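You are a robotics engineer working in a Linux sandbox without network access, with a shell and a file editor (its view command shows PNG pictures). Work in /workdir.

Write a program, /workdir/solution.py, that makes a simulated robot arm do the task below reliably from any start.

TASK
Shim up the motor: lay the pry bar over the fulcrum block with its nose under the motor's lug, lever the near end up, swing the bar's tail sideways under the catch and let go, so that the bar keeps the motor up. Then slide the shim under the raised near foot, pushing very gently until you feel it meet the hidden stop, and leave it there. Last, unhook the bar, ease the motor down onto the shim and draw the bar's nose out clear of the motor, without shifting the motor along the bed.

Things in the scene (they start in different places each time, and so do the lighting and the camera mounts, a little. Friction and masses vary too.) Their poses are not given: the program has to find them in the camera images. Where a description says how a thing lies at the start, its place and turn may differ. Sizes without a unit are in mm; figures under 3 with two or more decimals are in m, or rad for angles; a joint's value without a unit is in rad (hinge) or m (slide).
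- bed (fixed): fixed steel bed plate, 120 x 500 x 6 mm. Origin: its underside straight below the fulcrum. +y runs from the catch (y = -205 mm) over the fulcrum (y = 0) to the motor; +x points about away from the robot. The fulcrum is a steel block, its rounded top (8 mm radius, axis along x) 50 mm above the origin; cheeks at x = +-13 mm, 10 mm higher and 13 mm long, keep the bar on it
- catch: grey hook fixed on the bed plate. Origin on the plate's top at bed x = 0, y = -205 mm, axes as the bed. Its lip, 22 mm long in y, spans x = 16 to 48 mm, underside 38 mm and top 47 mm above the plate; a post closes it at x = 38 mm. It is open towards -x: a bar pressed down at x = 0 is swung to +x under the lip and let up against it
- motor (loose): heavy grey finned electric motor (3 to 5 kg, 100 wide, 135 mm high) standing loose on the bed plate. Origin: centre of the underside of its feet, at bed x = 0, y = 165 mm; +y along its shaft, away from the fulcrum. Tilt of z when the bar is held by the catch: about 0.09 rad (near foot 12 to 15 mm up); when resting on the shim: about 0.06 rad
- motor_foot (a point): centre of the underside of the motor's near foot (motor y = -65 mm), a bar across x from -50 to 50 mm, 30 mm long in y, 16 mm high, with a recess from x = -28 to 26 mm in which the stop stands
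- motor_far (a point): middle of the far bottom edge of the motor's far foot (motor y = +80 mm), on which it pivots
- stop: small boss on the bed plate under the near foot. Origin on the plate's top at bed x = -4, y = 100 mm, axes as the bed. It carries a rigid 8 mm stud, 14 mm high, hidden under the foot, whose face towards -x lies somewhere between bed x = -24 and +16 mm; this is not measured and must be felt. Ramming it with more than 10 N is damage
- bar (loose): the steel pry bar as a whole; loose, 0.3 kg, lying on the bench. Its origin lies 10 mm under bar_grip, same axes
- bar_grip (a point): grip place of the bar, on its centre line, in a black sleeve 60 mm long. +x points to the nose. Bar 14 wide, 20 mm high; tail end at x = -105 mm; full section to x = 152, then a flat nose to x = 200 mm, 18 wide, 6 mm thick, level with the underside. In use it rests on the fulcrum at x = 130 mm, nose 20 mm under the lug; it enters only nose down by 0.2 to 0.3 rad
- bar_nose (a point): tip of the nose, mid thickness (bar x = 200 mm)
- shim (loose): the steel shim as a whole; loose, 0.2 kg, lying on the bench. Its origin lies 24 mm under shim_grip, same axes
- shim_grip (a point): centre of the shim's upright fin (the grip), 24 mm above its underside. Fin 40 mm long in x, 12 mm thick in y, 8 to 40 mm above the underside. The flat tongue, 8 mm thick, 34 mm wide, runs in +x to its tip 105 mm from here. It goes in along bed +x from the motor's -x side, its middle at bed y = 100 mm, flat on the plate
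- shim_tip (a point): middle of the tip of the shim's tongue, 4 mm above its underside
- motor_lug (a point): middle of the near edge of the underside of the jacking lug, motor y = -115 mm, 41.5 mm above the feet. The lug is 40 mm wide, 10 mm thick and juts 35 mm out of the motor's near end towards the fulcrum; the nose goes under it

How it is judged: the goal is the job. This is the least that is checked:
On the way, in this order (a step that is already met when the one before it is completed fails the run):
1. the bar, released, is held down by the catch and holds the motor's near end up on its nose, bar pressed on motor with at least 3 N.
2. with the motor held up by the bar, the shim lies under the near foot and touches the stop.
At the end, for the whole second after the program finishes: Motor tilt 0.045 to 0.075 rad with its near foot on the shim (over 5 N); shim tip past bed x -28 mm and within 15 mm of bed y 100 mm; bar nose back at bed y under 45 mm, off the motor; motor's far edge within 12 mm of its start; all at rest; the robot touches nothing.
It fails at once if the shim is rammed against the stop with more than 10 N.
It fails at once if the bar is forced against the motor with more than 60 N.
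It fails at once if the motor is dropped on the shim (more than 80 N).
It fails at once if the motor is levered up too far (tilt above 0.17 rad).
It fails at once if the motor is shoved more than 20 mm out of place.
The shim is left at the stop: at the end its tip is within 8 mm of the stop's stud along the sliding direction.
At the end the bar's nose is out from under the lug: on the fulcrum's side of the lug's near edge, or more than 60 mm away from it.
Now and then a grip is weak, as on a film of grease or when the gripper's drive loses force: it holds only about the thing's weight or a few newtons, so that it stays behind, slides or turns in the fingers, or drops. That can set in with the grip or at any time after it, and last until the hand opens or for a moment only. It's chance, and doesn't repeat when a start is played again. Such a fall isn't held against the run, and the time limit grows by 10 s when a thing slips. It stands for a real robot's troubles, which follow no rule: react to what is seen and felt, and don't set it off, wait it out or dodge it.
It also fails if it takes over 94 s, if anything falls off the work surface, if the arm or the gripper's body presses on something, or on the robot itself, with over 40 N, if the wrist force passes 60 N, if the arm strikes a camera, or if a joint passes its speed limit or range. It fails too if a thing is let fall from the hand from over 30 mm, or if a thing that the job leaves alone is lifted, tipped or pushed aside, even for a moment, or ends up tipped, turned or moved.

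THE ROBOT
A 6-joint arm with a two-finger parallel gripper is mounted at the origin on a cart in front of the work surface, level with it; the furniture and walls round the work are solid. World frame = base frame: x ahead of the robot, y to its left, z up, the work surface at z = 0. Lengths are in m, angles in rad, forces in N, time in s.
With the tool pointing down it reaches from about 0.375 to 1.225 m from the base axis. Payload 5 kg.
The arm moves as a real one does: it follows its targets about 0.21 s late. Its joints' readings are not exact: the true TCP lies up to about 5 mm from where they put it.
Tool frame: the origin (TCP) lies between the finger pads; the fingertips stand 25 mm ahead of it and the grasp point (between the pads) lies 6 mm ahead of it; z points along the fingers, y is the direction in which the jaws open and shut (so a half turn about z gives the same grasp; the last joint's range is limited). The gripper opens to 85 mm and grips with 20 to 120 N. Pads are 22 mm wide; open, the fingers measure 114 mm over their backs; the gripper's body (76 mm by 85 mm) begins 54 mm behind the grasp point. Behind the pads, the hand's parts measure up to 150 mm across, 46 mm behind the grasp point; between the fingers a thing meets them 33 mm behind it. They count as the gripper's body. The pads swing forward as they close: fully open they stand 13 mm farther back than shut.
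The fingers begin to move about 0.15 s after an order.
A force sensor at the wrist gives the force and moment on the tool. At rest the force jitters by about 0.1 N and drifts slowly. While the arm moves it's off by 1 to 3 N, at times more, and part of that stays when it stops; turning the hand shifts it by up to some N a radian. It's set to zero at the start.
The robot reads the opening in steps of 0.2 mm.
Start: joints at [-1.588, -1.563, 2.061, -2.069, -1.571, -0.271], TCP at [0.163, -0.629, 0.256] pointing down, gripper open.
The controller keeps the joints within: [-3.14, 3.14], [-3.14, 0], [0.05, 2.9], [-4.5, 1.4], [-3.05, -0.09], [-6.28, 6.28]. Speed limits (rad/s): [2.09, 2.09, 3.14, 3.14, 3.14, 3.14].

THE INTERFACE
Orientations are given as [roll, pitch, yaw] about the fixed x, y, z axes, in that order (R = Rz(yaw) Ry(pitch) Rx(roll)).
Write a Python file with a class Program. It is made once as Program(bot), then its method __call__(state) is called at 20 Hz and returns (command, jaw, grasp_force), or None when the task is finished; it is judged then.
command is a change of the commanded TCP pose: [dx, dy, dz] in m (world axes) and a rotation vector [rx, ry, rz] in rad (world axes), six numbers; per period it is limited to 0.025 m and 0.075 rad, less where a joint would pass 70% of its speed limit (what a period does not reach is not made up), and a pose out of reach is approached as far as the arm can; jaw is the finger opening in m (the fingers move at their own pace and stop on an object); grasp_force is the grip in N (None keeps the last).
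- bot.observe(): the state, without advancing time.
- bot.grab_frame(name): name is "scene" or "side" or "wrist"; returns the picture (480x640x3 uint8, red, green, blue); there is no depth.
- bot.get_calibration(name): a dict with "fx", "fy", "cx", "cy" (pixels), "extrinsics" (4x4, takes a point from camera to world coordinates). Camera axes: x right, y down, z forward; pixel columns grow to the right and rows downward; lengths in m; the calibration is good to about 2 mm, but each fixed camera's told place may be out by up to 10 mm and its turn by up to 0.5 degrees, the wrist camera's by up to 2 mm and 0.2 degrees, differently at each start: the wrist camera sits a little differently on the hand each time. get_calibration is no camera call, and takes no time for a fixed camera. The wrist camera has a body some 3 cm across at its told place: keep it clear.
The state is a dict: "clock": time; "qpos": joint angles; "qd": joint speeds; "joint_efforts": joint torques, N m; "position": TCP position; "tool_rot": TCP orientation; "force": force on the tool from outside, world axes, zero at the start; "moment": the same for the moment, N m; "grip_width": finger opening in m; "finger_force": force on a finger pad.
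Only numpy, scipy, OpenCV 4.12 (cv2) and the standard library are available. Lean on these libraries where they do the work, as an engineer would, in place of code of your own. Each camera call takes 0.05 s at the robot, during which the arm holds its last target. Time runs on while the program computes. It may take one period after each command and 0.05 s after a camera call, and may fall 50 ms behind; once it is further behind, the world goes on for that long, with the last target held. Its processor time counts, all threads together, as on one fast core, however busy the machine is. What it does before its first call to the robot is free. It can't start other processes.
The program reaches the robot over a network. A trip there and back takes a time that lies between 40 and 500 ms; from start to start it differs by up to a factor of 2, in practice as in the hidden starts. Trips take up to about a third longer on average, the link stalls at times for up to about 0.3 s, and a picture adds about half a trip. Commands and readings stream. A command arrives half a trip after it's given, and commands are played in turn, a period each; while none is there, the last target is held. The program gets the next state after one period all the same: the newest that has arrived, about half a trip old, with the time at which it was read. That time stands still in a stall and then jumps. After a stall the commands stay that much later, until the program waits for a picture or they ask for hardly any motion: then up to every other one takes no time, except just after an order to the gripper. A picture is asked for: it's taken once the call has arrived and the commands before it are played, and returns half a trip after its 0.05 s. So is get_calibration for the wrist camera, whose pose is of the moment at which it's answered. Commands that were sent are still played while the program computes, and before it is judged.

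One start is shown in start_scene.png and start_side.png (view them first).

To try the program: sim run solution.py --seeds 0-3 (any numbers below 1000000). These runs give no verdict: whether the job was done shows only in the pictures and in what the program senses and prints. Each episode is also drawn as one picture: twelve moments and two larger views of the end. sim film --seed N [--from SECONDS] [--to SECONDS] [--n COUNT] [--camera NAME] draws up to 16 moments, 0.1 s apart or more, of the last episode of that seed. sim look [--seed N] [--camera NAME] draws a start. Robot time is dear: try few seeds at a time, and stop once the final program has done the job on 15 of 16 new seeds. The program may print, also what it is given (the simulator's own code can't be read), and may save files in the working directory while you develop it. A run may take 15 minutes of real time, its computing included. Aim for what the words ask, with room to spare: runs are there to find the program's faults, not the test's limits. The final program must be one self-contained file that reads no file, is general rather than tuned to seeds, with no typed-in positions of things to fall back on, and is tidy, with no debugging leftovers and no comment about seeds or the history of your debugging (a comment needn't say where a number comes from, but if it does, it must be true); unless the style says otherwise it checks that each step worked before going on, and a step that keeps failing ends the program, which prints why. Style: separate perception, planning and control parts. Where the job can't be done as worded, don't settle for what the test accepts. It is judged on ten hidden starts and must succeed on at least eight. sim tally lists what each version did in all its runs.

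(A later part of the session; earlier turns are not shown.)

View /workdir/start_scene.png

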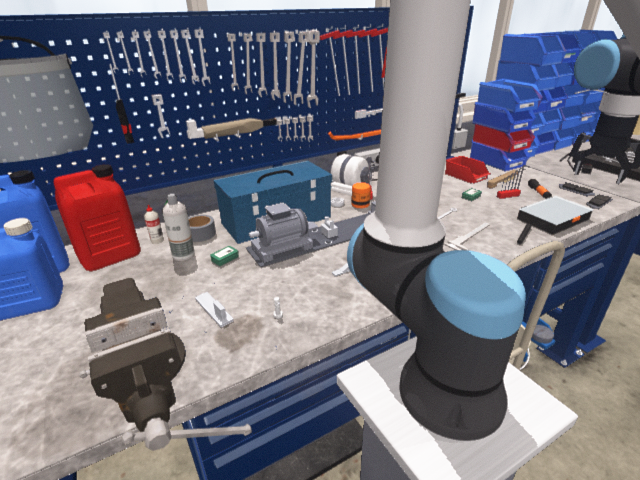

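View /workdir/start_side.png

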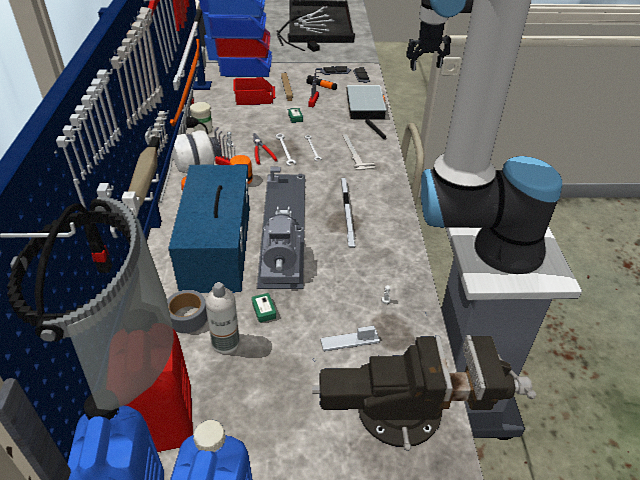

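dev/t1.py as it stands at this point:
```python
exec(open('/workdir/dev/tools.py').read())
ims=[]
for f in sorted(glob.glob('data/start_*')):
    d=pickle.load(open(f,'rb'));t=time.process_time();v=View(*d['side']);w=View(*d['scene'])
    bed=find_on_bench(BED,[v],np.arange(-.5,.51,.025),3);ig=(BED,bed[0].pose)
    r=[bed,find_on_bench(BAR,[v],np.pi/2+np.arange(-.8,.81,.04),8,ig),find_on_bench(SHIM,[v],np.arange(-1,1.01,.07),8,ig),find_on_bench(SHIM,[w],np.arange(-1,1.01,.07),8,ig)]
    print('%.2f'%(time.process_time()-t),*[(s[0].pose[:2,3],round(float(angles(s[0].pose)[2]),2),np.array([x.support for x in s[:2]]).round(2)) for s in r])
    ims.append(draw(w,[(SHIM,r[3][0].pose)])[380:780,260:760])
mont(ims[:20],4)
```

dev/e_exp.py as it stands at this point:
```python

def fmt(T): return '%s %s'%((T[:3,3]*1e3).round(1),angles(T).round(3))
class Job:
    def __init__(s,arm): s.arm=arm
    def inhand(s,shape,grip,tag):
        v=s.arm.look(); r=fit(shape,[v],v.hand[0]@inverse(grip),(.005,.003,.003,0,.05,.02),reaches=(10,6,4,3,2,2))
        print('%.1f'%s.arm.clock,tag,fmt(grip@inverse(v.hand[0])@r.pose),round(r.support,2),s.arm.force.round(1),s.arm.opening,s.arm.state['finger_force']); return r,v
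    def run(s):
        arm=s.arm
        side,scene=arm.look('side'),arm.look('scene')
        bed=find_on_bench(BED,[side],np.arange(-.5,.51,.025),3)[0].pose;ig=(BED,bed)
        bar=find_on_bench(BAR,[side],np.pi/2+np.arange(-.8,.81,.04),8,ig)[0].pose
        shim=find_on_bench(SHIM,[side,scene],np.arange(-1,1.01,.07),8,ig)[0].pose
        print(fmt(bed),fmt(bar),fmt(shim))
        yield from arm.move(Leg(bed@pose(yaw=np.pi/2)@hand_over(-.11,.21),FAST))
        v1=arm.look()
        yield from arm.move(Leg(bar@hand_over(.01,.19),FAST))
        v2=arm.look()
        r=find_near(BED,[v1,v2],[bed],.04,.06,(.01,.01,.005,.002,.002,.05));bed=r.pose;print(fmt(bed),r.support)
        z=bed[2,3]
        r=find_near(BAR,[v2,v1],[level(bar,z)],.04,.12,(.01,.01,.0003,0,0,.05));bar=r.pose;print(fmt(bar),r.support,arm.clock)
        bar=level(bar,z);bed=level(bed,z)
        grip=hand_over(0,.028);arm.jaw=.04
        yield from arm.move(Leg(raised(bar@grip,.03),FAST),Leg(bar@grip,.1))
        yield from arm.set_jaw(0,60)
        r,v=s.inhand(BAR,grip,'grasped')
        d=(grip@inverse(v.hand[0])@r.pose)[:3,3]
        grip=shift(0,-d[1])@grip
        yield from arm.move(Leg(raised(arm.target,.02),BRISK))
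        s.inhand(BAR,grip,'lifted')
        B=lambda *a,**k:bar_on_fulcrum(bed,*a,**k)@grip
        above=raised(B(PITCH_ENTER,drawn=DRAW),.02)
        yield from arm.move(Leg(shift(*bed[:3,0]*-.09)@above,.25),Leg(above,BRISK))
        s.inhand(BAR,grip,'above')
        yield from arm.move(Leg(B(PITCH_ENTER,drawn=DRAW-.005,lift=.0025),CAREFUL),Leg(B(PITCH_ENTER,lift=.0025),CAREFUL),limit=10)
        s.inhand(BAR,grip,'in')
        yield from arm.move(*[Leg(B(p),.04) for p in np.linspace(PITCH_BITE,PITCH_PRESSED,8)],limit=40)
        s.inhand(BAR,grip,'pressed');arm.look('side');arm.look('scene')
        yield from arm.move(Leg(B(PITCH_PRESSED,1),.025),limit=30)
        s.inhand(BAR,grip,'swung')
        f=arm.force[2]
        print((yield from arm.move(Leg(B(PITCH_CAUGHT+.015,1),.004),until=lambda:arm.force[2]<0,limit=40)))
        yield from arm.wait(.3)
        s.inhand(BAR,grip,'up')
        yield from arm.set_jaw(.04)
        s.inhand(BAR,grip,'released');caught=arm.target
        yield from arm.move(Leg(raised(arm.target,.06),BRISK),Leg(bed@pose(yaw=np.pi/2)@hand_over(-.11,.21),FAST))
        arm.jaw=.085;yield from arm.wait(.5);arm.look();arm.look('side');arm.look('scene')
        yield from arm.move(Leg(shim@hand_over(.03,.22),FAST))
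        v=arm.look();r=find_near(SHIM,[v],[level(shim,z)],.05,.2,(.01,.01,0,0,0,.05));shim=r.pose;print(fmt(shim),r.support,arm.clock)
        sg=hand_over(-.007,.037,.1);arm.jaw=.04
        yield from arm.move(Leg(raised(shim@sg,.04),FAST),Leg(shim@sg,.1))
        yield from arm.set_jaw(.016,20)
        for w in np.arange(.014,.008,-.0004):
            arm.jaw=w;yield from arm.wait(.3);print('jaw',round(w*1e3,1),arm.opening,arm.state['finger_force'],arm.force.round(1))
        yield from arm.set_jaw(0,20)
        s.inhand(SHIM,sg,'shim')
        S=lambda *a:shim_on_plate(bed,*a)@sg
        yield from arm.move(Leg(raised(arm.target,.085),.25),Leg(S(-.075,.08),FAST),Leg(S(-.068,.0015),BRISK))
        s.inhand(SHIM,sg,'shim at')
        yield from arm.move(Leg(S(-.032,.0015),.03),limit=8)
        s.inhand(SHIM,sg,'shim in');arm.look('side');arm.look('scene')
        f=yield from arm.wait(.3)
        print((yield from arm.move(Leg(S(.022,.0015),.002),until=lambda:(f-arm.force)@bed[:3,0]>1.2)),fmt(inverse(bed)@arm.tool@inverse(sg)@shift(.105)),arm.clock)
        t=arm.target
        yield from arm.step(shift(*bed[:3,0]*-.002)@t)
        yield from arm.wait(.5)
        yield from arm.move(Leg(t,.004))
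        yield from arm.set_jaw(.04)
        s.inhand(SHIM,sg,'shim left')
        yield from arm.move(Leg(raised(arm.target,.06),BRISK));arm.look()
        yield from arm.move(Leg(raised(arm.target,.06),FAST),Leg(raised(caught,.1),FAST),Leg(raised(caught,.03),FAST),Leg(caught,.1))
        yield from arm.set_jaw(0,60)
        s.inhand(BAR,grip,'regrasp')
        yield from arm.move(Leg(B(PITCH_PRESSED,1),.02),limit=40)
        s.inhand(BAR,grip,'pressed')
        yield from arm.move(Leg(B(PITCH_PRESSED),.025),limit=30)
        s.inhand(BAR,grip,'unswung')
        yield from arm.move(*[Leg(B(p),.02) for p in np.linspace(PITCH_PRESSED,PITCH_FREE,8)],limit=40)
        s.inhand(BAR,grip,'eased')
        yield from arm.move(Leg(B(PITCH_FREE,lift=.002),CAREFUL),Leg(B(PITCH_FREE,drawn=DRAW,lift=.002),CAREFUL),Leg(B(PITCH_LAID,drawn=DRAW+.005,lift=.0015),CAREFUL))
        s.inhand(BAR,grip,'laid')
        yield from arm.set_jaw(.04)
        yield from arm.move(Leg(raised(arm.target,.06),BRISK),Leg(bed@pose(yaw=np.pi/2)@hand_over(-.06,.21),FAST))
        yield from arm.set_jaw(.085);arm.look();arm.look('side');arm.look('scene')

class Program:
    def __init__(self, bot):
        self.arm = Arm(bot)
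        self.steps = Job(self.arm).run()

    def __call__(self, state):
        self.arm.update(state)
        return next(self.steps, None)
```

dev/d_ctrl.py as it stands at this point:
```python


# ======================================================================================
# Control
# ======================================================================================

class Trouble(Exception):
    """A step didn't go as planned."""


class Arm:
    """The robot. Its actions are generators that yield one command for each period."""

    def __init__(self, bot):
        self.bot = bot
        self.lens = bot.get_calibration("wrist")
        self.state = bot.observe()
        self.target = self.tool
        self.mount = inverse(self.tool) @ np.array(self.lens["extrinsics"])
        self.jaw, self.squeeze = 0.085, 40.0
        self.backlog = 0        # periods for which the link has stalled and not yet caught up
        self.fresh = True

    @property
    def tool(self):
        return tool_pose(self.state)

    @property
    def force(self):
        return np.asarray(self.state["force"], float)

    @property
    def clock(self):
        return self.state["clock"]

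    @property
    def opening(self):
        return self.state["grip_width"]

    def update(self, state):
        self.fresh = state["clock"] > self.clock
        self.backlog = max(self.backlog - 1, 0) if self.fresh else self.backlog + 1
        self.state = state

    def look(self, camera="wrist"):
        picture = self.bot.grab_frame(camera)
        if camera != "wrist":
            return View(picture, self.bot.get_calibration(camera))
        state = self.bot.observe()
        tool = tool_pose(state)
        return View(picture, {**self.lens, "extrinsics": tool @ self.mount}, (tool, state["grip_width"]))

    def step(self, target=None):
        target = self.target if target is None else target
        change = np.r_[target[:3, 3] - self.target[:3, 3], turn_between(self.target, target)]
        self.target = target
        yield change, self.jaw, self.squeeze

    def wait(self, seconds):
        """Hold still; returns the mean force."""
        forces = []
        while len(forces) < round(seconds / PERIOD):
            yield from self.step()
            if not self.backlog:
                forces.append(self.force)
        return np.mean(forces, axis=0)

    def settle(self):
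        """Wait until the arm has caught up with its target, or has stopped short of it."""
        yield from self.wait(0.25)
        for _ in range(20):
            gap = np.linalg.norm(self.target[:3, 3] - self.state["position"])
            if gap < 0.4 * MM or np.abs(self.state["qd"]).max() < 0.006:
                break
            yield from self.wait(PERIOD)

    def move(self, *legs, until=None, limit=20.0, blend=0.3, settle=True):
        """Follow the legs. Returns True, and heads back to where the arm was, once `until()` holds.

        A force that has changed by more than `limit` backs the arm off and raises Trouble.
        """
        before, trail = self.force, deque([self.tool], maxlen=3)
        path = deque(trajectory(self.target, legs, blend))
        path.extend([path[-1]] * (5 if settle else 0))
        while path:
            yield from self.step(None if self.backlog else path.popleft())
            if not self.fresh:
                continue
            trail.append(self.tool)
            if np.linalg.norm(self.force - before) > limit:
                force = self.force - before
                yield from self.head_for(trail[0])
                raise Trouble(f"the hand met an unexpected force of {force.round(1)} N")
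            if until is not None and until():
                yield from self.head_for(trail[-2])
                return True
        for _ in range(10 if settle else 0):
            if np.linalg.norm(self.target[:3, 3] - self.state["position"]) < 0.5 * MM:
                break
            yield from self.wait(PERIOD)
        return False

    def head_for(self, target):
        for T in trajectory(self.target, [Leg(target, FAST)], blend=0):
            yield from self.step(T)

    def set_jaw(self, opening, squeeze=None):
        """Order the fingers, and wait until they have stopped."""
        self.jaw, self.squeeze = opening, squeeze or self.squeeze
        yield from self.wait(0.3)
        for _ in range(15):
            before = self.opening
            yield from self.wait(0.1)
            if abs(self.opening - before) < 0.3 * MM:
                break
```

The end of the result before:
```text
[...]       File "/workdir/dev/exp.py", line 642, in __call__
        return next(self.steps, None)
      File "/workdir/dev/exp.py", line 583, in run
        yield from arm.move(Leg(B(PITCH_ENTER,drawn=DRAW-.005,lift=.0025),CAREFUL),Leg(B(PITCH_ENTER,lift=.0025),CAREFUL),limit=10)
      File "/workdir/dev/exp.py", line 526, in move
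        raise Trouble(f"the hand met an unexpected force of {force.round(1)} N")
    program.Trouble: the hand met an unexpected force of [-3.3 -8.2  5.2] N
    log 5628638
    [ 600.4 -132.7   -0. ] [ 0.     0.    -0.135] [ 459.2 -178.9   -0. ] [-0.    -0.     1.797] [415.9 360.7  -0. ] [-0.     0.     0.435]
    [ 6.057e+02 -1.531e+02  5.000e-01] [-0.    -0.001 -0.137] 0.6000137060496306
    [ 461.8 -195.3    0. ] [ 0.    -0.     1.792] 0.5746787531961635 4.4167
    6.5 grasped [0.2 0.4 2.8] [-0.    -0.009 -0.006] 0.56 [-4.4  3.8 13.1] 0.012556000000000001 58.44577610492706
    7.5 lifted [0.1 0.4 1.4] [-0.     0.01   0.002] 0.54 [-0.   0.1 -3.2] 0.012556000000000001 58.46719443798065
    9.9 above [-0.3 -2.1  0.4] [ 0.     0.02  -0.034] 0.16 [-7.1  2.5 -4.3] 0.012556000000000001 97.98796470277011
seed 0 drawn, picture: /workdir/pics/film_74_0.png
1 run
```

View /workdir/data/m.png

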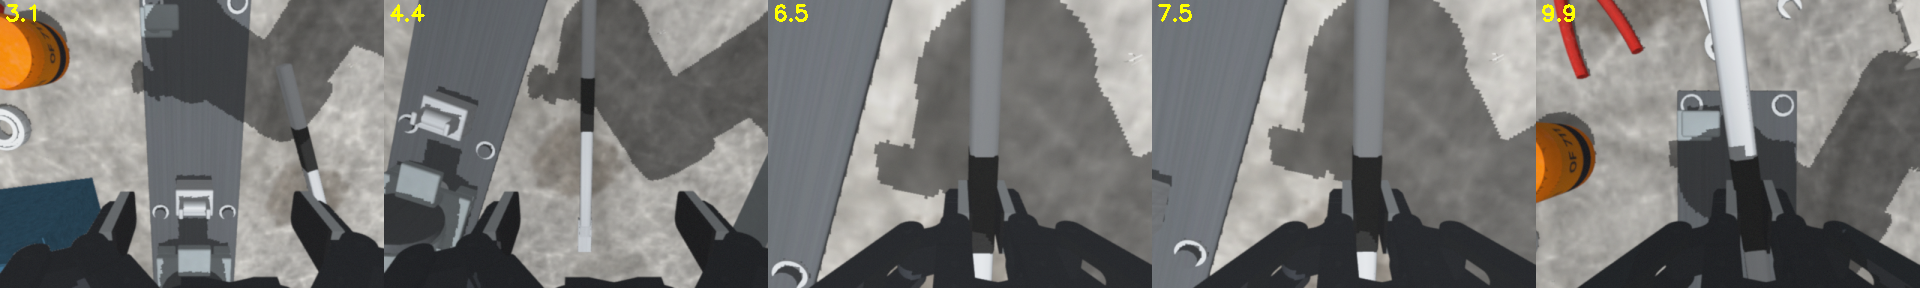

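```bash
cd /workdir; python3 -c "
exec(open('dev/tools.py').read());S,V=load();trace(S,5.9,10,1)"; sim film --seed 0 --from 7.5 --to 10 --n 6 --camera side
```

```text
5.93 [ 461.76 -195.22   28.93] [ 0.02 -0.03 -0.48] p0.000 F [0.3 0.2 0. ] M [-0.01 -0.   -0.01] 40.1 0.0
5.98 [ 461.77 -195.23   28.75] [ 0.01 -0.02 -0.3 ] p0.000 F [0.  0.1 0.1] M [ 0.01 -0.    0.  ] 40.1 0.0
6.04 [ 461.77 -195.24   28.62] [ 0.01 -0.01 -0.17] p0.000 F [0.1 0.  0.1] M [ 0.   -0.01  0.  ] 40.1 0.0
6.09 [ 461.78 -195.25   28.56] [ 0.01 -0.01 -0.11] p0.000 F [ 0.1  0.1 -0. ] M [ 0.    0.   -0.01] 40.1 0.0
6.13 [ 461.78 -195.25   28.52] [ 0.   -0.   -0.07] p0.000 F [-0.1  0.1 -0. ] M [ 0.   -0.01  0.  ] 40.1 0.0
6.19 [ 461.78 -195.25   28.5 ] [ 0.    0.   -0.04] p0.000 F [-0.   0.1 -0.2] M [ 0.01 -0.01  0.  ] 34.1 0.0
6.24 [ 461.78 -195.25   28.48] [ 0.    0.   -0.03] p0.000 F [-0.   0.2 -0.2] M [ 0.    0.   -0.01] 26.7 0.0
6.29 [ 461.78 -195.25   28.47] [ 0.   -0.   -0.02] p0.000 F [ 0.  -0.  -0.1] M [ 0.01 -0.   -0.  ] 19.3 0.0
6.33 [ 461.86 -195.28   28.51] [-0.08  0.03 -0.06] p-0.000 F [-13.2   5.9  35.3] M [ 1.7   3.41 -0.18] 13.2 33.2
6.38 [ 461.88 -195.33   28.66] [-0.1   0.08 -0.21] p-0.000 F [-4.7  4.  13.4] M [ 1.07  1.33 -0.15] 12.6 58.4
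6.43 [ 461.88 -195.33   28.67] [-0.1   0.08 -0.21] p-0.000 F [-4.4  3.8 13. ] M [ 1.04  1.26 -0.15] 12.6 58.4
6.48 [ 461.89 -195.33   28.67] [-0.1   0.08 -0.22] p-0.000 F [-4.4  3.9 12.9] M [ 1.06  1.27 -0.15] 12.6 58.4
6.53 [ 461.88 -195.33   28.67] [-0.1   0.08  1.04] p-0.000 F [-4.4  3.8 13.1] M [ 1.05  1.26 -0.14] 12.6 58.4
6.71 [ 461.88 -195.33   28.67] [-0.1   0.08  3.54] p-0.000 F [-4.5  3.9 12.9] M [ 1.06  1.27 -0.15] 12.6 58.4
6.76 [ 461.88 -195.33   28.67] [-0.1   0.08  6.87] p-0.000 F [-4.2  3.7 12.8] M [ 1.02  1.23 -0.15] 12.6 58.4
6.81 [ 461.86 -195.31   28.75] [-0.08  0.06 10.12] p-0.000 F [ 1.1 -0.5 -2.1] M [-0.05 -0.25 -0.11] 12.6 58.5
6.86 [ 461.7  -195.18   29.06] [ 0.08 -0.07 13.14] p0.000 F [ 0.1  0.  -3.1] M [-0.06 -0.02 -0.01] 12.6 58.4
6.90 [ 461.61 -195.11   29.84] [ 0.17 -0.14 15.7 ] p0.000 F [-0.3  0.1 -2.7] M [-0.06  0.   -0.01] 12.6 58.5
6.97 [ 461.58 -195.08   32.1 ] [ 0.21 -0.17 15.52] p0.001 F [-0.1 -0.  -3.3] M [-0.08 -0.01 -0.  ] 12.6 58.5
7.02 [ 461.6  -195.1    34.42] [ 0.19 -0.16 14.03] p0.001 F [-0.2 -0.1 -3.2] M [-0.09 -0.02  0.  ] 12.6 58.5
7.06 [ 461.62 -195.11   36.64] [ 0.17 -0.14 11.82] p0.001 F [-0.3 -0.  -2.8] M [-0.08 -0.02  0.  ] 12.6 58.5
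7.11 [ 461.65 -195.14   39.41] [ 0.13 -0.11  9.04] p0.000 F [-0.3  0.5 -2.5] M [-0.07 -0.   -0.01] 12.6 58.5
7.17 [ 461.71 -195.18   42.37] [ 0.08 -0.07  6.08] p0.000 F [ 0.1  0.7 -1.8] M [-0.08 -0.03  0.  ] 12.6 58.5
7.21 [ 461.74 -195.2    44.06] [ 0.05 -0.05  4.39] p0.000 F [-0.1  0.3 -2.5] M [-0.08 -0.02  0.01] 12.6 58.5
7.26 [ 461.75 -195.21   45.55] [ 0.04 -0.05  2.9 ] p0.000 F [-0.1  0.3 -3. ] M [-0.09 -0.02 -0.  ] 12.6 58.5
7.31 [ 461.73 -195.2    46.55] [ 0.05 -0.06  1.9 ] p0.000 F [ 0.1  0.1 -2.9] M [-0.08 -0.01  0.  ] 12.6 58.5
7.37 [ 461.71 -195.17   47.29] [ 0.07 -0.08  1.17] p0.000 F [ 0.1  0.1 -3. ] M [-0.08 -0.02 -0.  ] 12.6 58.5
7.42 [ 461.69 -195.16   47.67] [ 0.09 -0.09  0.78] p0.000 F [-0.3  0.1 -3. ] M [-0.08 -0.02  0.01] 12.6 58.5
7.47 [ 461.68 -195.15   47.91] [ 0.11 -0.1   0.54] p0.000 F [-0.  -0.  -3.1] M [-0.08 -0.02 -0.01] 12.6 58.5
7.51 [ 461.68 -195.16   48.05] [ 0.61 -1.53  1.82] p0.000 F [-0.   0.1 -3.2] M [-0.08 -0.02 -0.01] 12.6 58.5
7.70 [ 461.65 -195.13   48.27] [ 1.66 -4.45  4.43] p0.000 F [ 0.1  0.1 -3.2] M [-0.08 -0.03  0.01] 12.4 59.8
7.74 [ 461.64 -195.13   48.28] [ 3.19 -8.77  8.67] p0.000 F [ 0.1  0.1 -3.1] M [-0.07 -0.02 -0.  ] 12.4 59.8
7.80 [ 461.67 -195.25   48.42] [  5.19 -14.41  14.19] p-0.000 F [ 0.2  0.6 -3.4] M [-0.04 -0.01  0.01] 12.4 59.8
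7.85 [ 461.84 -195.78   48.95] [  7.56 -21.09  20.74] p-0.002 F [ 0.2  0.5 -3.3] M [-0.01  0.01  0.01] 12.4 59.8
7.91 [ 462.33 -197.26   50.38] [ 10.11 -28.26  27.81] p-0.006 F [-0.4  1.5 -3.1] M [ 0.02  0.02 -0.  ] 12.4 59.8
7.96 [ 463.09 -199.53   52.56] [ 12.4  -34.63  34.13] p-0.012 F [-0.5  1.  -3.9] M [0.08 0.04 0.  ] 12.4 59.8
8.00 [ 464.04 -202.3    55.2 ] [ 14.5  -40.52  39.98] p-0.020 F [-1.2  0.5 -3.9] M [0.11 0.05 0.01] 12.4 59.8
8.06 [ 465.89 -207.62   60.3 ] [ 15.69 -43.84  43.38] p-0.035 F [-0.5  1.3 -4.6] M [0.15 0.05 0.  ] 12.4 59.8
8.10 [ 467.62 -212.49   64.94] [ 17.01 -47.62  47.24] p-0.049 F [-0.3  0.6 -3.1] M [0.16 0.02 0.01] 12.4 59.8
8.16 [ 470.45 -220.39   72.52] [ 17.22 -48.37  48.16] p-0.072 F [-1.5  0.2 -3.5] M [ 0.2   0.01 -0.  ] 12.4 59.8
8.20 [ 472.67 -226.6    78.5 ] [ 18.61 -49.83  49.59] p-0.089 F [-1.5  1.2 -3. ] M [0.23 0.   0.01] 12.4 59.8
8.25 [ 475.47 -234.45   86.09] [ 20.15 -48.38  47.99] p-0.112 F [ 0.4 -0.6 -3.5] M [ 0.29 -0.01 -0.01] 12.4 59.8
8.30 [ 478.37 -242.61   94.01] [ 22.32 -45.36  44.65] p-0.136 F [ 0.8 -0.4 -3. ] M [ 0.35 -0.02 -0.01] 12.4 59.8
8.36 [ 481.87 -252.25  103.41] [ 24.61 -39.57  38.41] p-0.163 F [-0.8 -2.3 -2.6] M [ 0.37 -0.01 -0.01] 12.4 59.8
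8.40 [ 484.55 -258.98  109.98] [ 28.46 -35.43  33.58] p-0.183 F [-0.1 -0.7 -1.4] M [ 0.4  -0.01 -0.  ] 12.4 59.8
8.45 [ 488.08 -266.6   117.4 ] [ 32.19 -29.14  26.49] p-0.204 F [-1.8 -0.7 -2.2] M [ 0.44 -0.01 -0.01] 12.4 59.8
8.49 [ 491.36 -272.38  122.99] [ 36.34 -24.38  20.9 ] p-0.221 F [-0.8 -0.  -1.6] M [ 0.46 -0.02 -0.02] 12.4 59.8
8.55 [ 496.58 -279.41  129.67] [ 38.55 -18.38  14.22] p-0.240 F [ 0.1 -1.2 -2.8] M [ 0.5  -0.01 -0.01] 12.4 59.8
8.61 [ 502.63 -285.02  134.7 ] [ 39.94 -13.79   9.19] p-0.254 F [-0.3 -1.7 -3.7] M [ 0.52 -0.03 -0.  ] 12.4 59.8
8.65 [ 507.46 -288.16  137.4 ] [ 42.53 -11.68   6.5 ] p-0.262 F [-0.4 -2.5 -3.6] M [ 0.56 -0.04 -0.01] 12.4 59.8
8.70 [ 513.72 -291.12  139.69] [43.7  -9.74  4.2 ] p-0.268 F [-0.3 -1.3 -2.3] M [ 0.6  -0.06 -0.01] 12.4 59.8
8.76 [ 521.5  -293.77  141.39] [43.35 -8.12  2.5 ] p-0.273 F [ 1.5  0.2 -2.6] M [ 0.63 -0.07 -0.01] 12.4 59.8
8.80 [ 527.27 -295.29  142.17] [44.06 -7.49  1.72] p-0.275 F [ 0.5  0.1 -3.4] M [ 0.67 -0.08 -0.  ] 12.4 59.8
8.86 [ 535.56 -297.09  142.87] [41.01 -6.41  1.02] p-0.277 F [-0.7 -0.2 -4.3] M [ 0.68 -0.1   0.  ] 12.4 59.8
8.90 [ 541.59 -298.21  143.18] [38.99 -5.84  0.71] p-0.278 F [ 0.1 -0.9 -3.3] M [ 0.69 -0.1  -0.  ] 12.4 59.8
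8.95 [ 548.83 -299.45  143.43] [34.52 -4.98  0.46] p-0.278 F [-1.4 -1.1 -3.6] M [ 0.7  -0.12  0.  ] 12.4 59.8
9.00 [ 555.84 -300.57  143.59] [29.02 -4.08  0.31] p-0.279 F [ 0.2 -1.  -2.3] M [ 0.71 -0.16  0.01] 12.4 59.8
9.05 [ 562.33 -301.55  143.67] [22.83 -3.13  0.22] p-0.279 F [-4.  -1.7 -1.9] M [0.48 1.11 0.32] 12.4 60.4
9.10 [ 567.81 -302.37  143.56] [17.35 -2.32  0.33] p-0.280 F [-8.6 -2.3 -1.2] M [0.23 2.7  0.68] 12.4 66.8
9.16 [ 573.09 -303.09  143.45] [12.07 -1.6   0.44] p-0.280 F [-10.5  -2.   -0.4] M [0.26 3.7  0.95] 12.6 78.1
9.21 [ 576.54 -303.51  143.25] [ 8.62 -1.17  0.64] p-0.280 F [-13.4  -2.6  -1.2] M [0.32 4.32 1.11] 12.6 86.6
9.26 [ 579.01 -303.79  143.08] [ 6.15 -0.9   0.81] p-0.280 F [-14.1  -1.8  -0.3] M [0.38 4.78 1.21] 12.6 92.9
9.30 [ 580.53 -303.97  143.03] [ 4.63 -0.72  0.86] p-0.280 F [-4.4  0.7 -4.3] M [1.13 1.48 0.42] 12.6 88.4
9.36 [ 582.28 -303.94  143.02] [ 2.88 -0.74  0.87] p-0.279 F [-5.3  3.1 -4.4] M [1.56 1.8  0.48] 12.6 93.5
9.40 [ 582.95 -303.98  142.99] [ 2.21 -0.7   0.9 ] p-0.279 F [-6.3  2.6 -4.1] M [1.51 1.98 0.5 ] 12.6 95.0
9.45 [ 583.44 -304.    142.95] [ 1.72 -0.68  0.95] p-0.279 F [-6.5  2.6 -4.2] M [1.52 2.1  0.52] 12.6 96.1
9.45 [ 583.44 -304.    142.95] [ 1.72 -0.68  0.95] p-0.279 F [-6.5  2.6 -4.2] M [1.52 2.1  0.52] 12.6 96.1
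9.55 [ 583.94 -304.03  142.9 ] [ 1.22 -0.65  0.99] p-0.279 F [-6.7  2.6 -4.4] M [1.54 2.19 0.53] 12.6 97.3
9.60 [ 584.06 -304.04  142.9 ] [ 1.09 -0.64  1.  ] p-0.279 F [-6.8  2.5 -4.1] M [1.53 2.22 0.54] 12.6 97.5
9.66 [ 584.14 -304.05  142.89] [ 1.01 -0.64  1.01] p-0.279 F [-6.9  2.4 -4.3] M [1.53 2.24 0.54] 12.6 97.7
9.71 [ 584.19 -304.05  142.89] [ 0.96 -0.63  1.01] p-0.279 F [-7.   2.6 -4.4] M [1.53 2.25 0.54] 12.6 97.8
9.76 [ 584.22 -304.05  142.88] [ 0.94 -0.63  1.01] p-0.279 F [-7.1  2.5 -4.3] M [1.55 2.27 0.54] 12.6 97.9
9.81 [ 584.24 -304.06  142.88] [ 0.92 -0.63  1.01] p-0.279 F [-7.1  2.5 -4.3] M [1.54 2.26 0.54] 12.6 97.9
9.86 [ 584.25 -304.06  142.88] [ 0.91 -0.63  1.01] p-0.279 F [-7.2  2.6 -4.3] M [1.53 2.26 0.55] 12.6 98.0
9.91 [ 584.25 -304.05  142.88] [ 0.92 -0.52  0.61] p-0.279 F [-7.1  2.5 -4.3] M [1.54 2.26 0.54] 12.6 98.0
picture: /workdir/pics/part_0_0.png
```

```bash
cd /workdir; python3 -c "
exec(open('dev/tools.py').read()+open('dev/c_plan.py').read());S,V=load();g=hand_over(0,.028);ims=[]
for v,y in zip(V[4:7],(0,0,-.08)):
    r=fit(BAR,[v],v.hand[0]@inverse(g)@pose(yaw=y),(.005,.003,.003,0,.05,.02),reaches=(14,10,6,4,3,2,2));print(fmt(g@inverse(v.hand[0])@r.pose),r.support);ims.append(draw(v,[(BAR,r.pose)])[:,400:1000])
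mont(ims,3)
"
```

View /workdir/data/m.png

View /workdir/pics/part_0_0.png

```text
[0.3 0.3 2.7] [ 0.    -0.01  -0.006] 0.5570995830129429
[0.4 1.  0.1] [-0.     0.017  0.004] 0.552049002082621
[ 0.7  1.6 -0. ] [ 0.001 -0.009 -0.052] 0.16613506293240352
```

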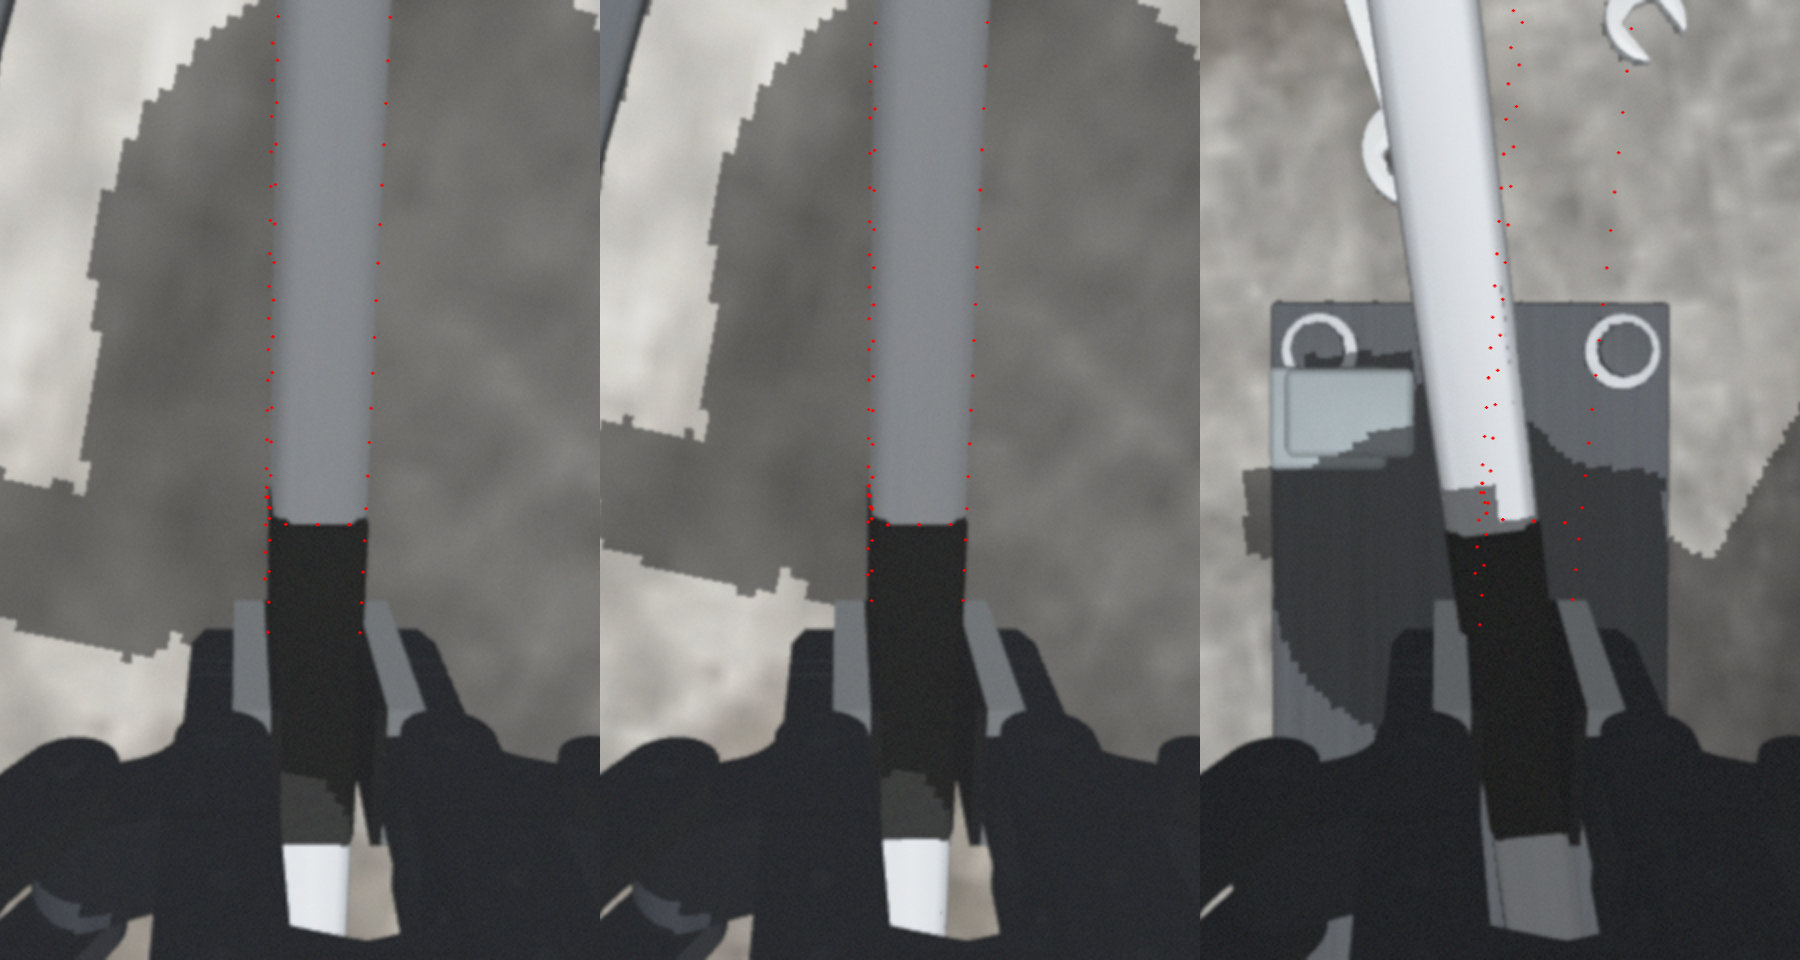

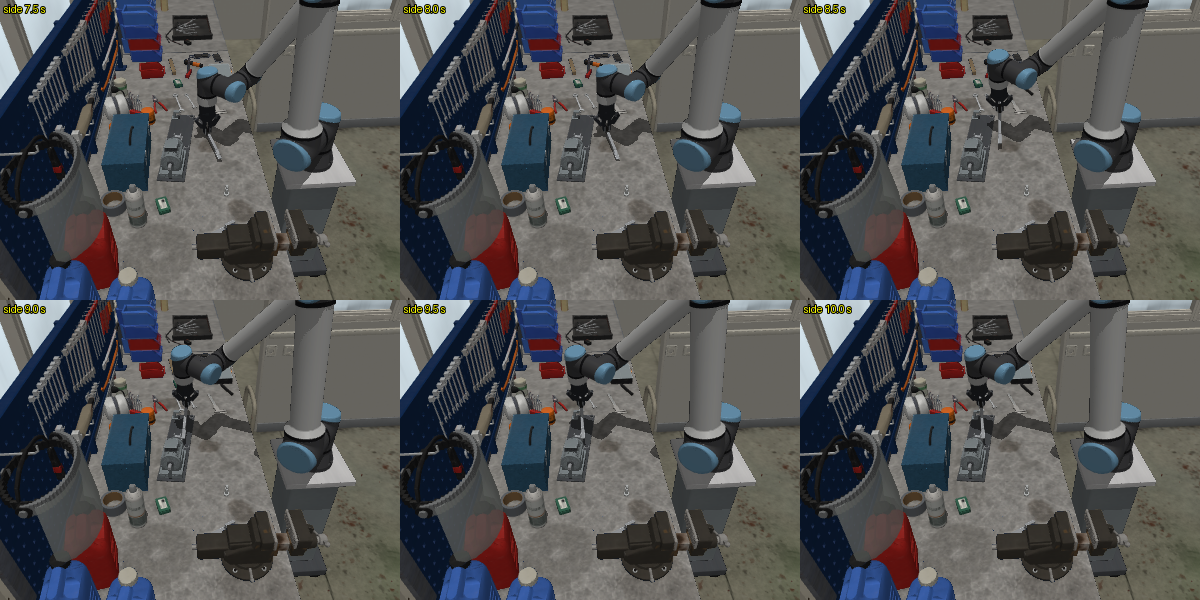

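```bash
cd /workdir; python3 - <<'E'
s=open('dev/e_exp.py').read()
s=s.replace("grip=hand_over(0,.028)","grip=hand_over(.017,.028)").replace("(.005,.003,.003,0,.05,.02)","(.01,.005,.005,0,.3,.1)")
s=s.replace("yield from arm.set_jaw(0,60)","yield from s.close(.014,100)").replace("drawn=DRAW),.02)","drawn=DRAW),.03)")
s=s.replace("    def run(s):","""    def close(s,w,f):
        arm=s.arm;arm.squeeze=20;arm.jaw=w+.005
        yield from arm.wait(.15)
        for j in np.arange(w+.005,w-.004,-.001):
            arm.jaw=j;yield from arm.step()
        arm.jaw=0
        for q in np.linspace(20,f,5):
            arm.squeeze=q;yield from arm.step()
        yield from arm.wait(.3)
    def run(s):""")
open('dev/e_exp.py','w').write(s)
E
cat dev/{a_head,b_perc,c_plan,d_ctrl,e_exp,z_log}.py > dev/exp.py; sim run dev/exp.py --seeds 0; python3 -c "
exec(open('dev/tools.py').read());S,V=load();pics(V[2:],5,.6)"
```

View /workdir/data/m.png

```text
seed 0: stopped at 7.22 s: the program stopped with an error, or used up its computing time (7.22 s, 0.31 s of it while the program computed)
  peaks (forces smoothed over 0.04 s; joint_speed as a share of its limit): {'wrist_N': 23.74, 'joint_speed': 0.34}
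  printed:
    Traceback (most recent call last):
      File "/workdir/dev/exp.py", line 664, in __call__
        r=super().__call__(st);pickle.dump(('st',st,s.arm.target,s.arm.jaw),s.f);s.f.flush();return r
      File "/workdir/dev/exp.py", line 651, in __call__
        return next(self.steps, None)
      File "/workdir/dev/exp.py", line 586, in run
        yield from arm.move(Leg(raised(arm.target,.02),BRISK))
      File "/workdir/dev/exp.py", line 526, in move
        raise Trouble(f"the hand met an unexpected force of {force.round(1)} N")
    program.Trouble: the hand met an unexpected force of [  6.3  -6.5 -23.5] N
    log 5628638
    [ 600.4 -132.7   -0. ] [ 0.     0.    -0.135] [ 459.2 -178.9   -0. ] [-0.    -0.     1.797] [415.9 360.7  -0. ] [-0.     0.     0.435]
    [ 6.06e+02 -1.51e+02  4.00e-01] [ 0.    -0.001 -0.137] 0.6758344037602334
    [ 461.8 -195.3   -0. ] [ 0.    -0.     1.792] 0.5687584841508254 4.175
    6.8 grasped [2.2 0.3 6.6] [ 0.    -0.114 -0.011] 0.6 [-6.3  6.9 20.4] 0.011696 98.33513259887695
seed 0 drawn, picture: /workdir/pics/film_75_0.png
1 run
```

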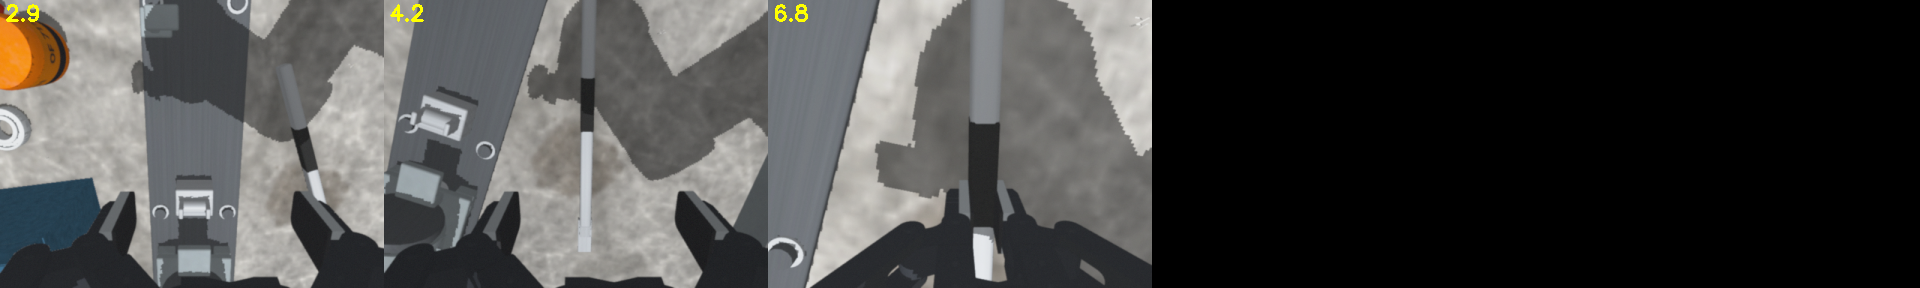

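```bash
cd /workdir; python3 - <<'E'
s=open('dev/e_exp.py').read()
s=s.replace("arm.squeeze=q;yield from arm.step()","arm.squeeze=q;yield from arm.step(raised(arm.target,.00005))")
open('dev/e_exp.py','w').write(s)
s=open('dev/d_ctrl.py').read()
s=s.replace("before, trail = self.force, deque(","trail = deque(").replace("self.force - before","self.force").replace("A force that has changed by more than","A force over")
open('dev/d_ctrl.py','w').write(s)
E
cat dev/{a_head,b_perc,c_plan,d_ctrl,e_exp,z_log}.py > dev/exp.py; sim run dev/exp.py --seeds 0; python3 -c "
exec(open('dev/tools.py').read());S,V=load();pics(V[2:],5,.6)"
```

View /workdir/data/m.png

```text
seed 0: stopped at 34.22 s: the program stopped with an error, or used up its computing time (34.22 s, 0.58 s of it while the program computed)
  peaks (forces smoothed over 0.04 s; joint_speed as a share of its limit): {'wrist_N': 48.25, 'joint_speed': 0.44}
  printed:
    Traceback (most recent call last):
      File "/workdir/dev/exp.py", line 664, in __call__
        r=super().__call__(st);pickle.dump(('st',st,s.arm.target,s.arm.jaw),s.f);s.f.flush();return r
      File "/workdir/dev/exp.py", line 651, in __call__
        return next(self.steps, None)
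      File "/workdir/dev/exp.py", line 618, in run
        yield from arm.move(Leg(S(-.032,.0015),.03),limit=8)
      File "/workdir/dev/exp.py", line 526, in move
        raise Trouble(f"the hand met an unexpected force of {force.round(1)} N")
    program.Trouble: the hand met an unexpected force of [-19.2  10.4  42.5] N
    log 5628638
    [ 600.4 -132.7   -0. ] [ 0.     0.    -0.135] [ 459.2 -178.9   -0. ] [-0.    -0.     1.797] [415.9 360.7  -0. ] [-0.     0.     0.435]
    [ 6.057e+02 -1.531e+02  5.000e-01] [-0.    -0.001 -0.137] 0.6000137060496306
    [ 461.8 -195.3    0. ] [ 0.    -0.     1.792] 0.5746787531961635 4.4167
    7.1 grasped [2.3 0.1 7.4] [ 0.001 -0.129 -0.012] 0.6 [ 0.6  0.2 -1.4] 0.013760000000000001 13.245162516832352
    8.1 lifted [  6.8   0.2 -11.4] [ 0.    -0.132 -0.008] 0.61 [ 0.1  0.2 -0.2] 0.0 0.0
    10.1 above [-3.1 -0.1  1.4] [0.    0.066 0.003] 0.12 [-0.   0.1 -0.1] 0.0 0.0
    12.1 in [ 2.   0.6 -0.1] [-0.002 -0.047  0.025] 0.12 [ 0.3 -0.  -0.3] 0.0 0.0
    14.2 pressed [-0.5 -0.6  3.8] [ 0.     0.012 -0.007] 0.0 [0.2 0.2 0.2] 0.0 0.0
    15.7 swung [-2.2 -0.2  0.4] [-0.     0.101  0.023] 0.0 [ 0.5 -0.1 -0.2] 0.0 0.0
    True
    16.2 up [-2.4 -0.2  0.4] [0.    0.086 0.019] 0.0 [0.2 0.2 0. ] 0.0 0.0
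    17.0 released [-0.7  1.3 -0.1] [0.    0.016 0.039] 0.0 [0.  0.1 0.1] 0.040076 0.0
    [418.9 371.9   0.5] [0.    0.    0.447] 0.7466695674968431 21.9
    jaw 14.0 0.014104 0.66798135638237 [ 0.8 -1.8  0.7]
    jaw 13.6 0.013588000000000001 0.7319872453808784 [ 0.8 -2.2  0.7]
    jaw 13.2 0.013244 0.5680979043245316 [ 0.9 -1.7  0.4]
    jaw 12.8 0.013072 0.945780985057354 [ 1.2 -2.7  1.3]
    jaw 12.4 0.012384000000000001 0.5617943778634071 [ 0.8 -1.5  0.3]
    jaw 12.0 0.012384000000000001 0.5776053294539452 [ 0.9 -1.6  0.3]
    jaw 11.6 0.01204 3.441391959786415 [ 0.8 -1.3  0.4]
    jaw 11.2 0.011696 19.432151913642883 [ 0.4 -1.6  1.8]
    jaw 10.8 0.011696 19.439372420310974 [ 0.3 -1.6  1.8]
    jaw 10.4 0.011696 19.439924955368042 [ 0.4 -1.6  1.8]
    jaw 10.0 0.011696 19.441115856170654 [ 0.4 -1.7  1.8]
    jaw 9.6 0.011696 19.443237483501434 [ 0.4 -1.6  1.8]
    jaw 9.2 0.011696 19.4428887963295 [ 0.4 -1.7  1.7]
    jaw 8.8 0.011696 19.44371670484543 [ 0.3 -1.6  1.8]
    jaw 8.4 0.011696 19.4439634680748 [ 0.3 -1.6  1.8]
    30.5 shim [1.1 0.9 2. ] [-0.004 -0.086 -0.003] 0.0 [ 0.3 -1.6  1.8] 0.011696 19.444270133972168
    34.0 shim at [-3.7 -0.6  6.9] [-0.    -0.048  0.   ] 0.0 [-19.1  10.1  42. ] 0.011696 28.594141602516174
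seed 0 drawn, picture: /workdir/pics/film_76_0.png
1 run
```

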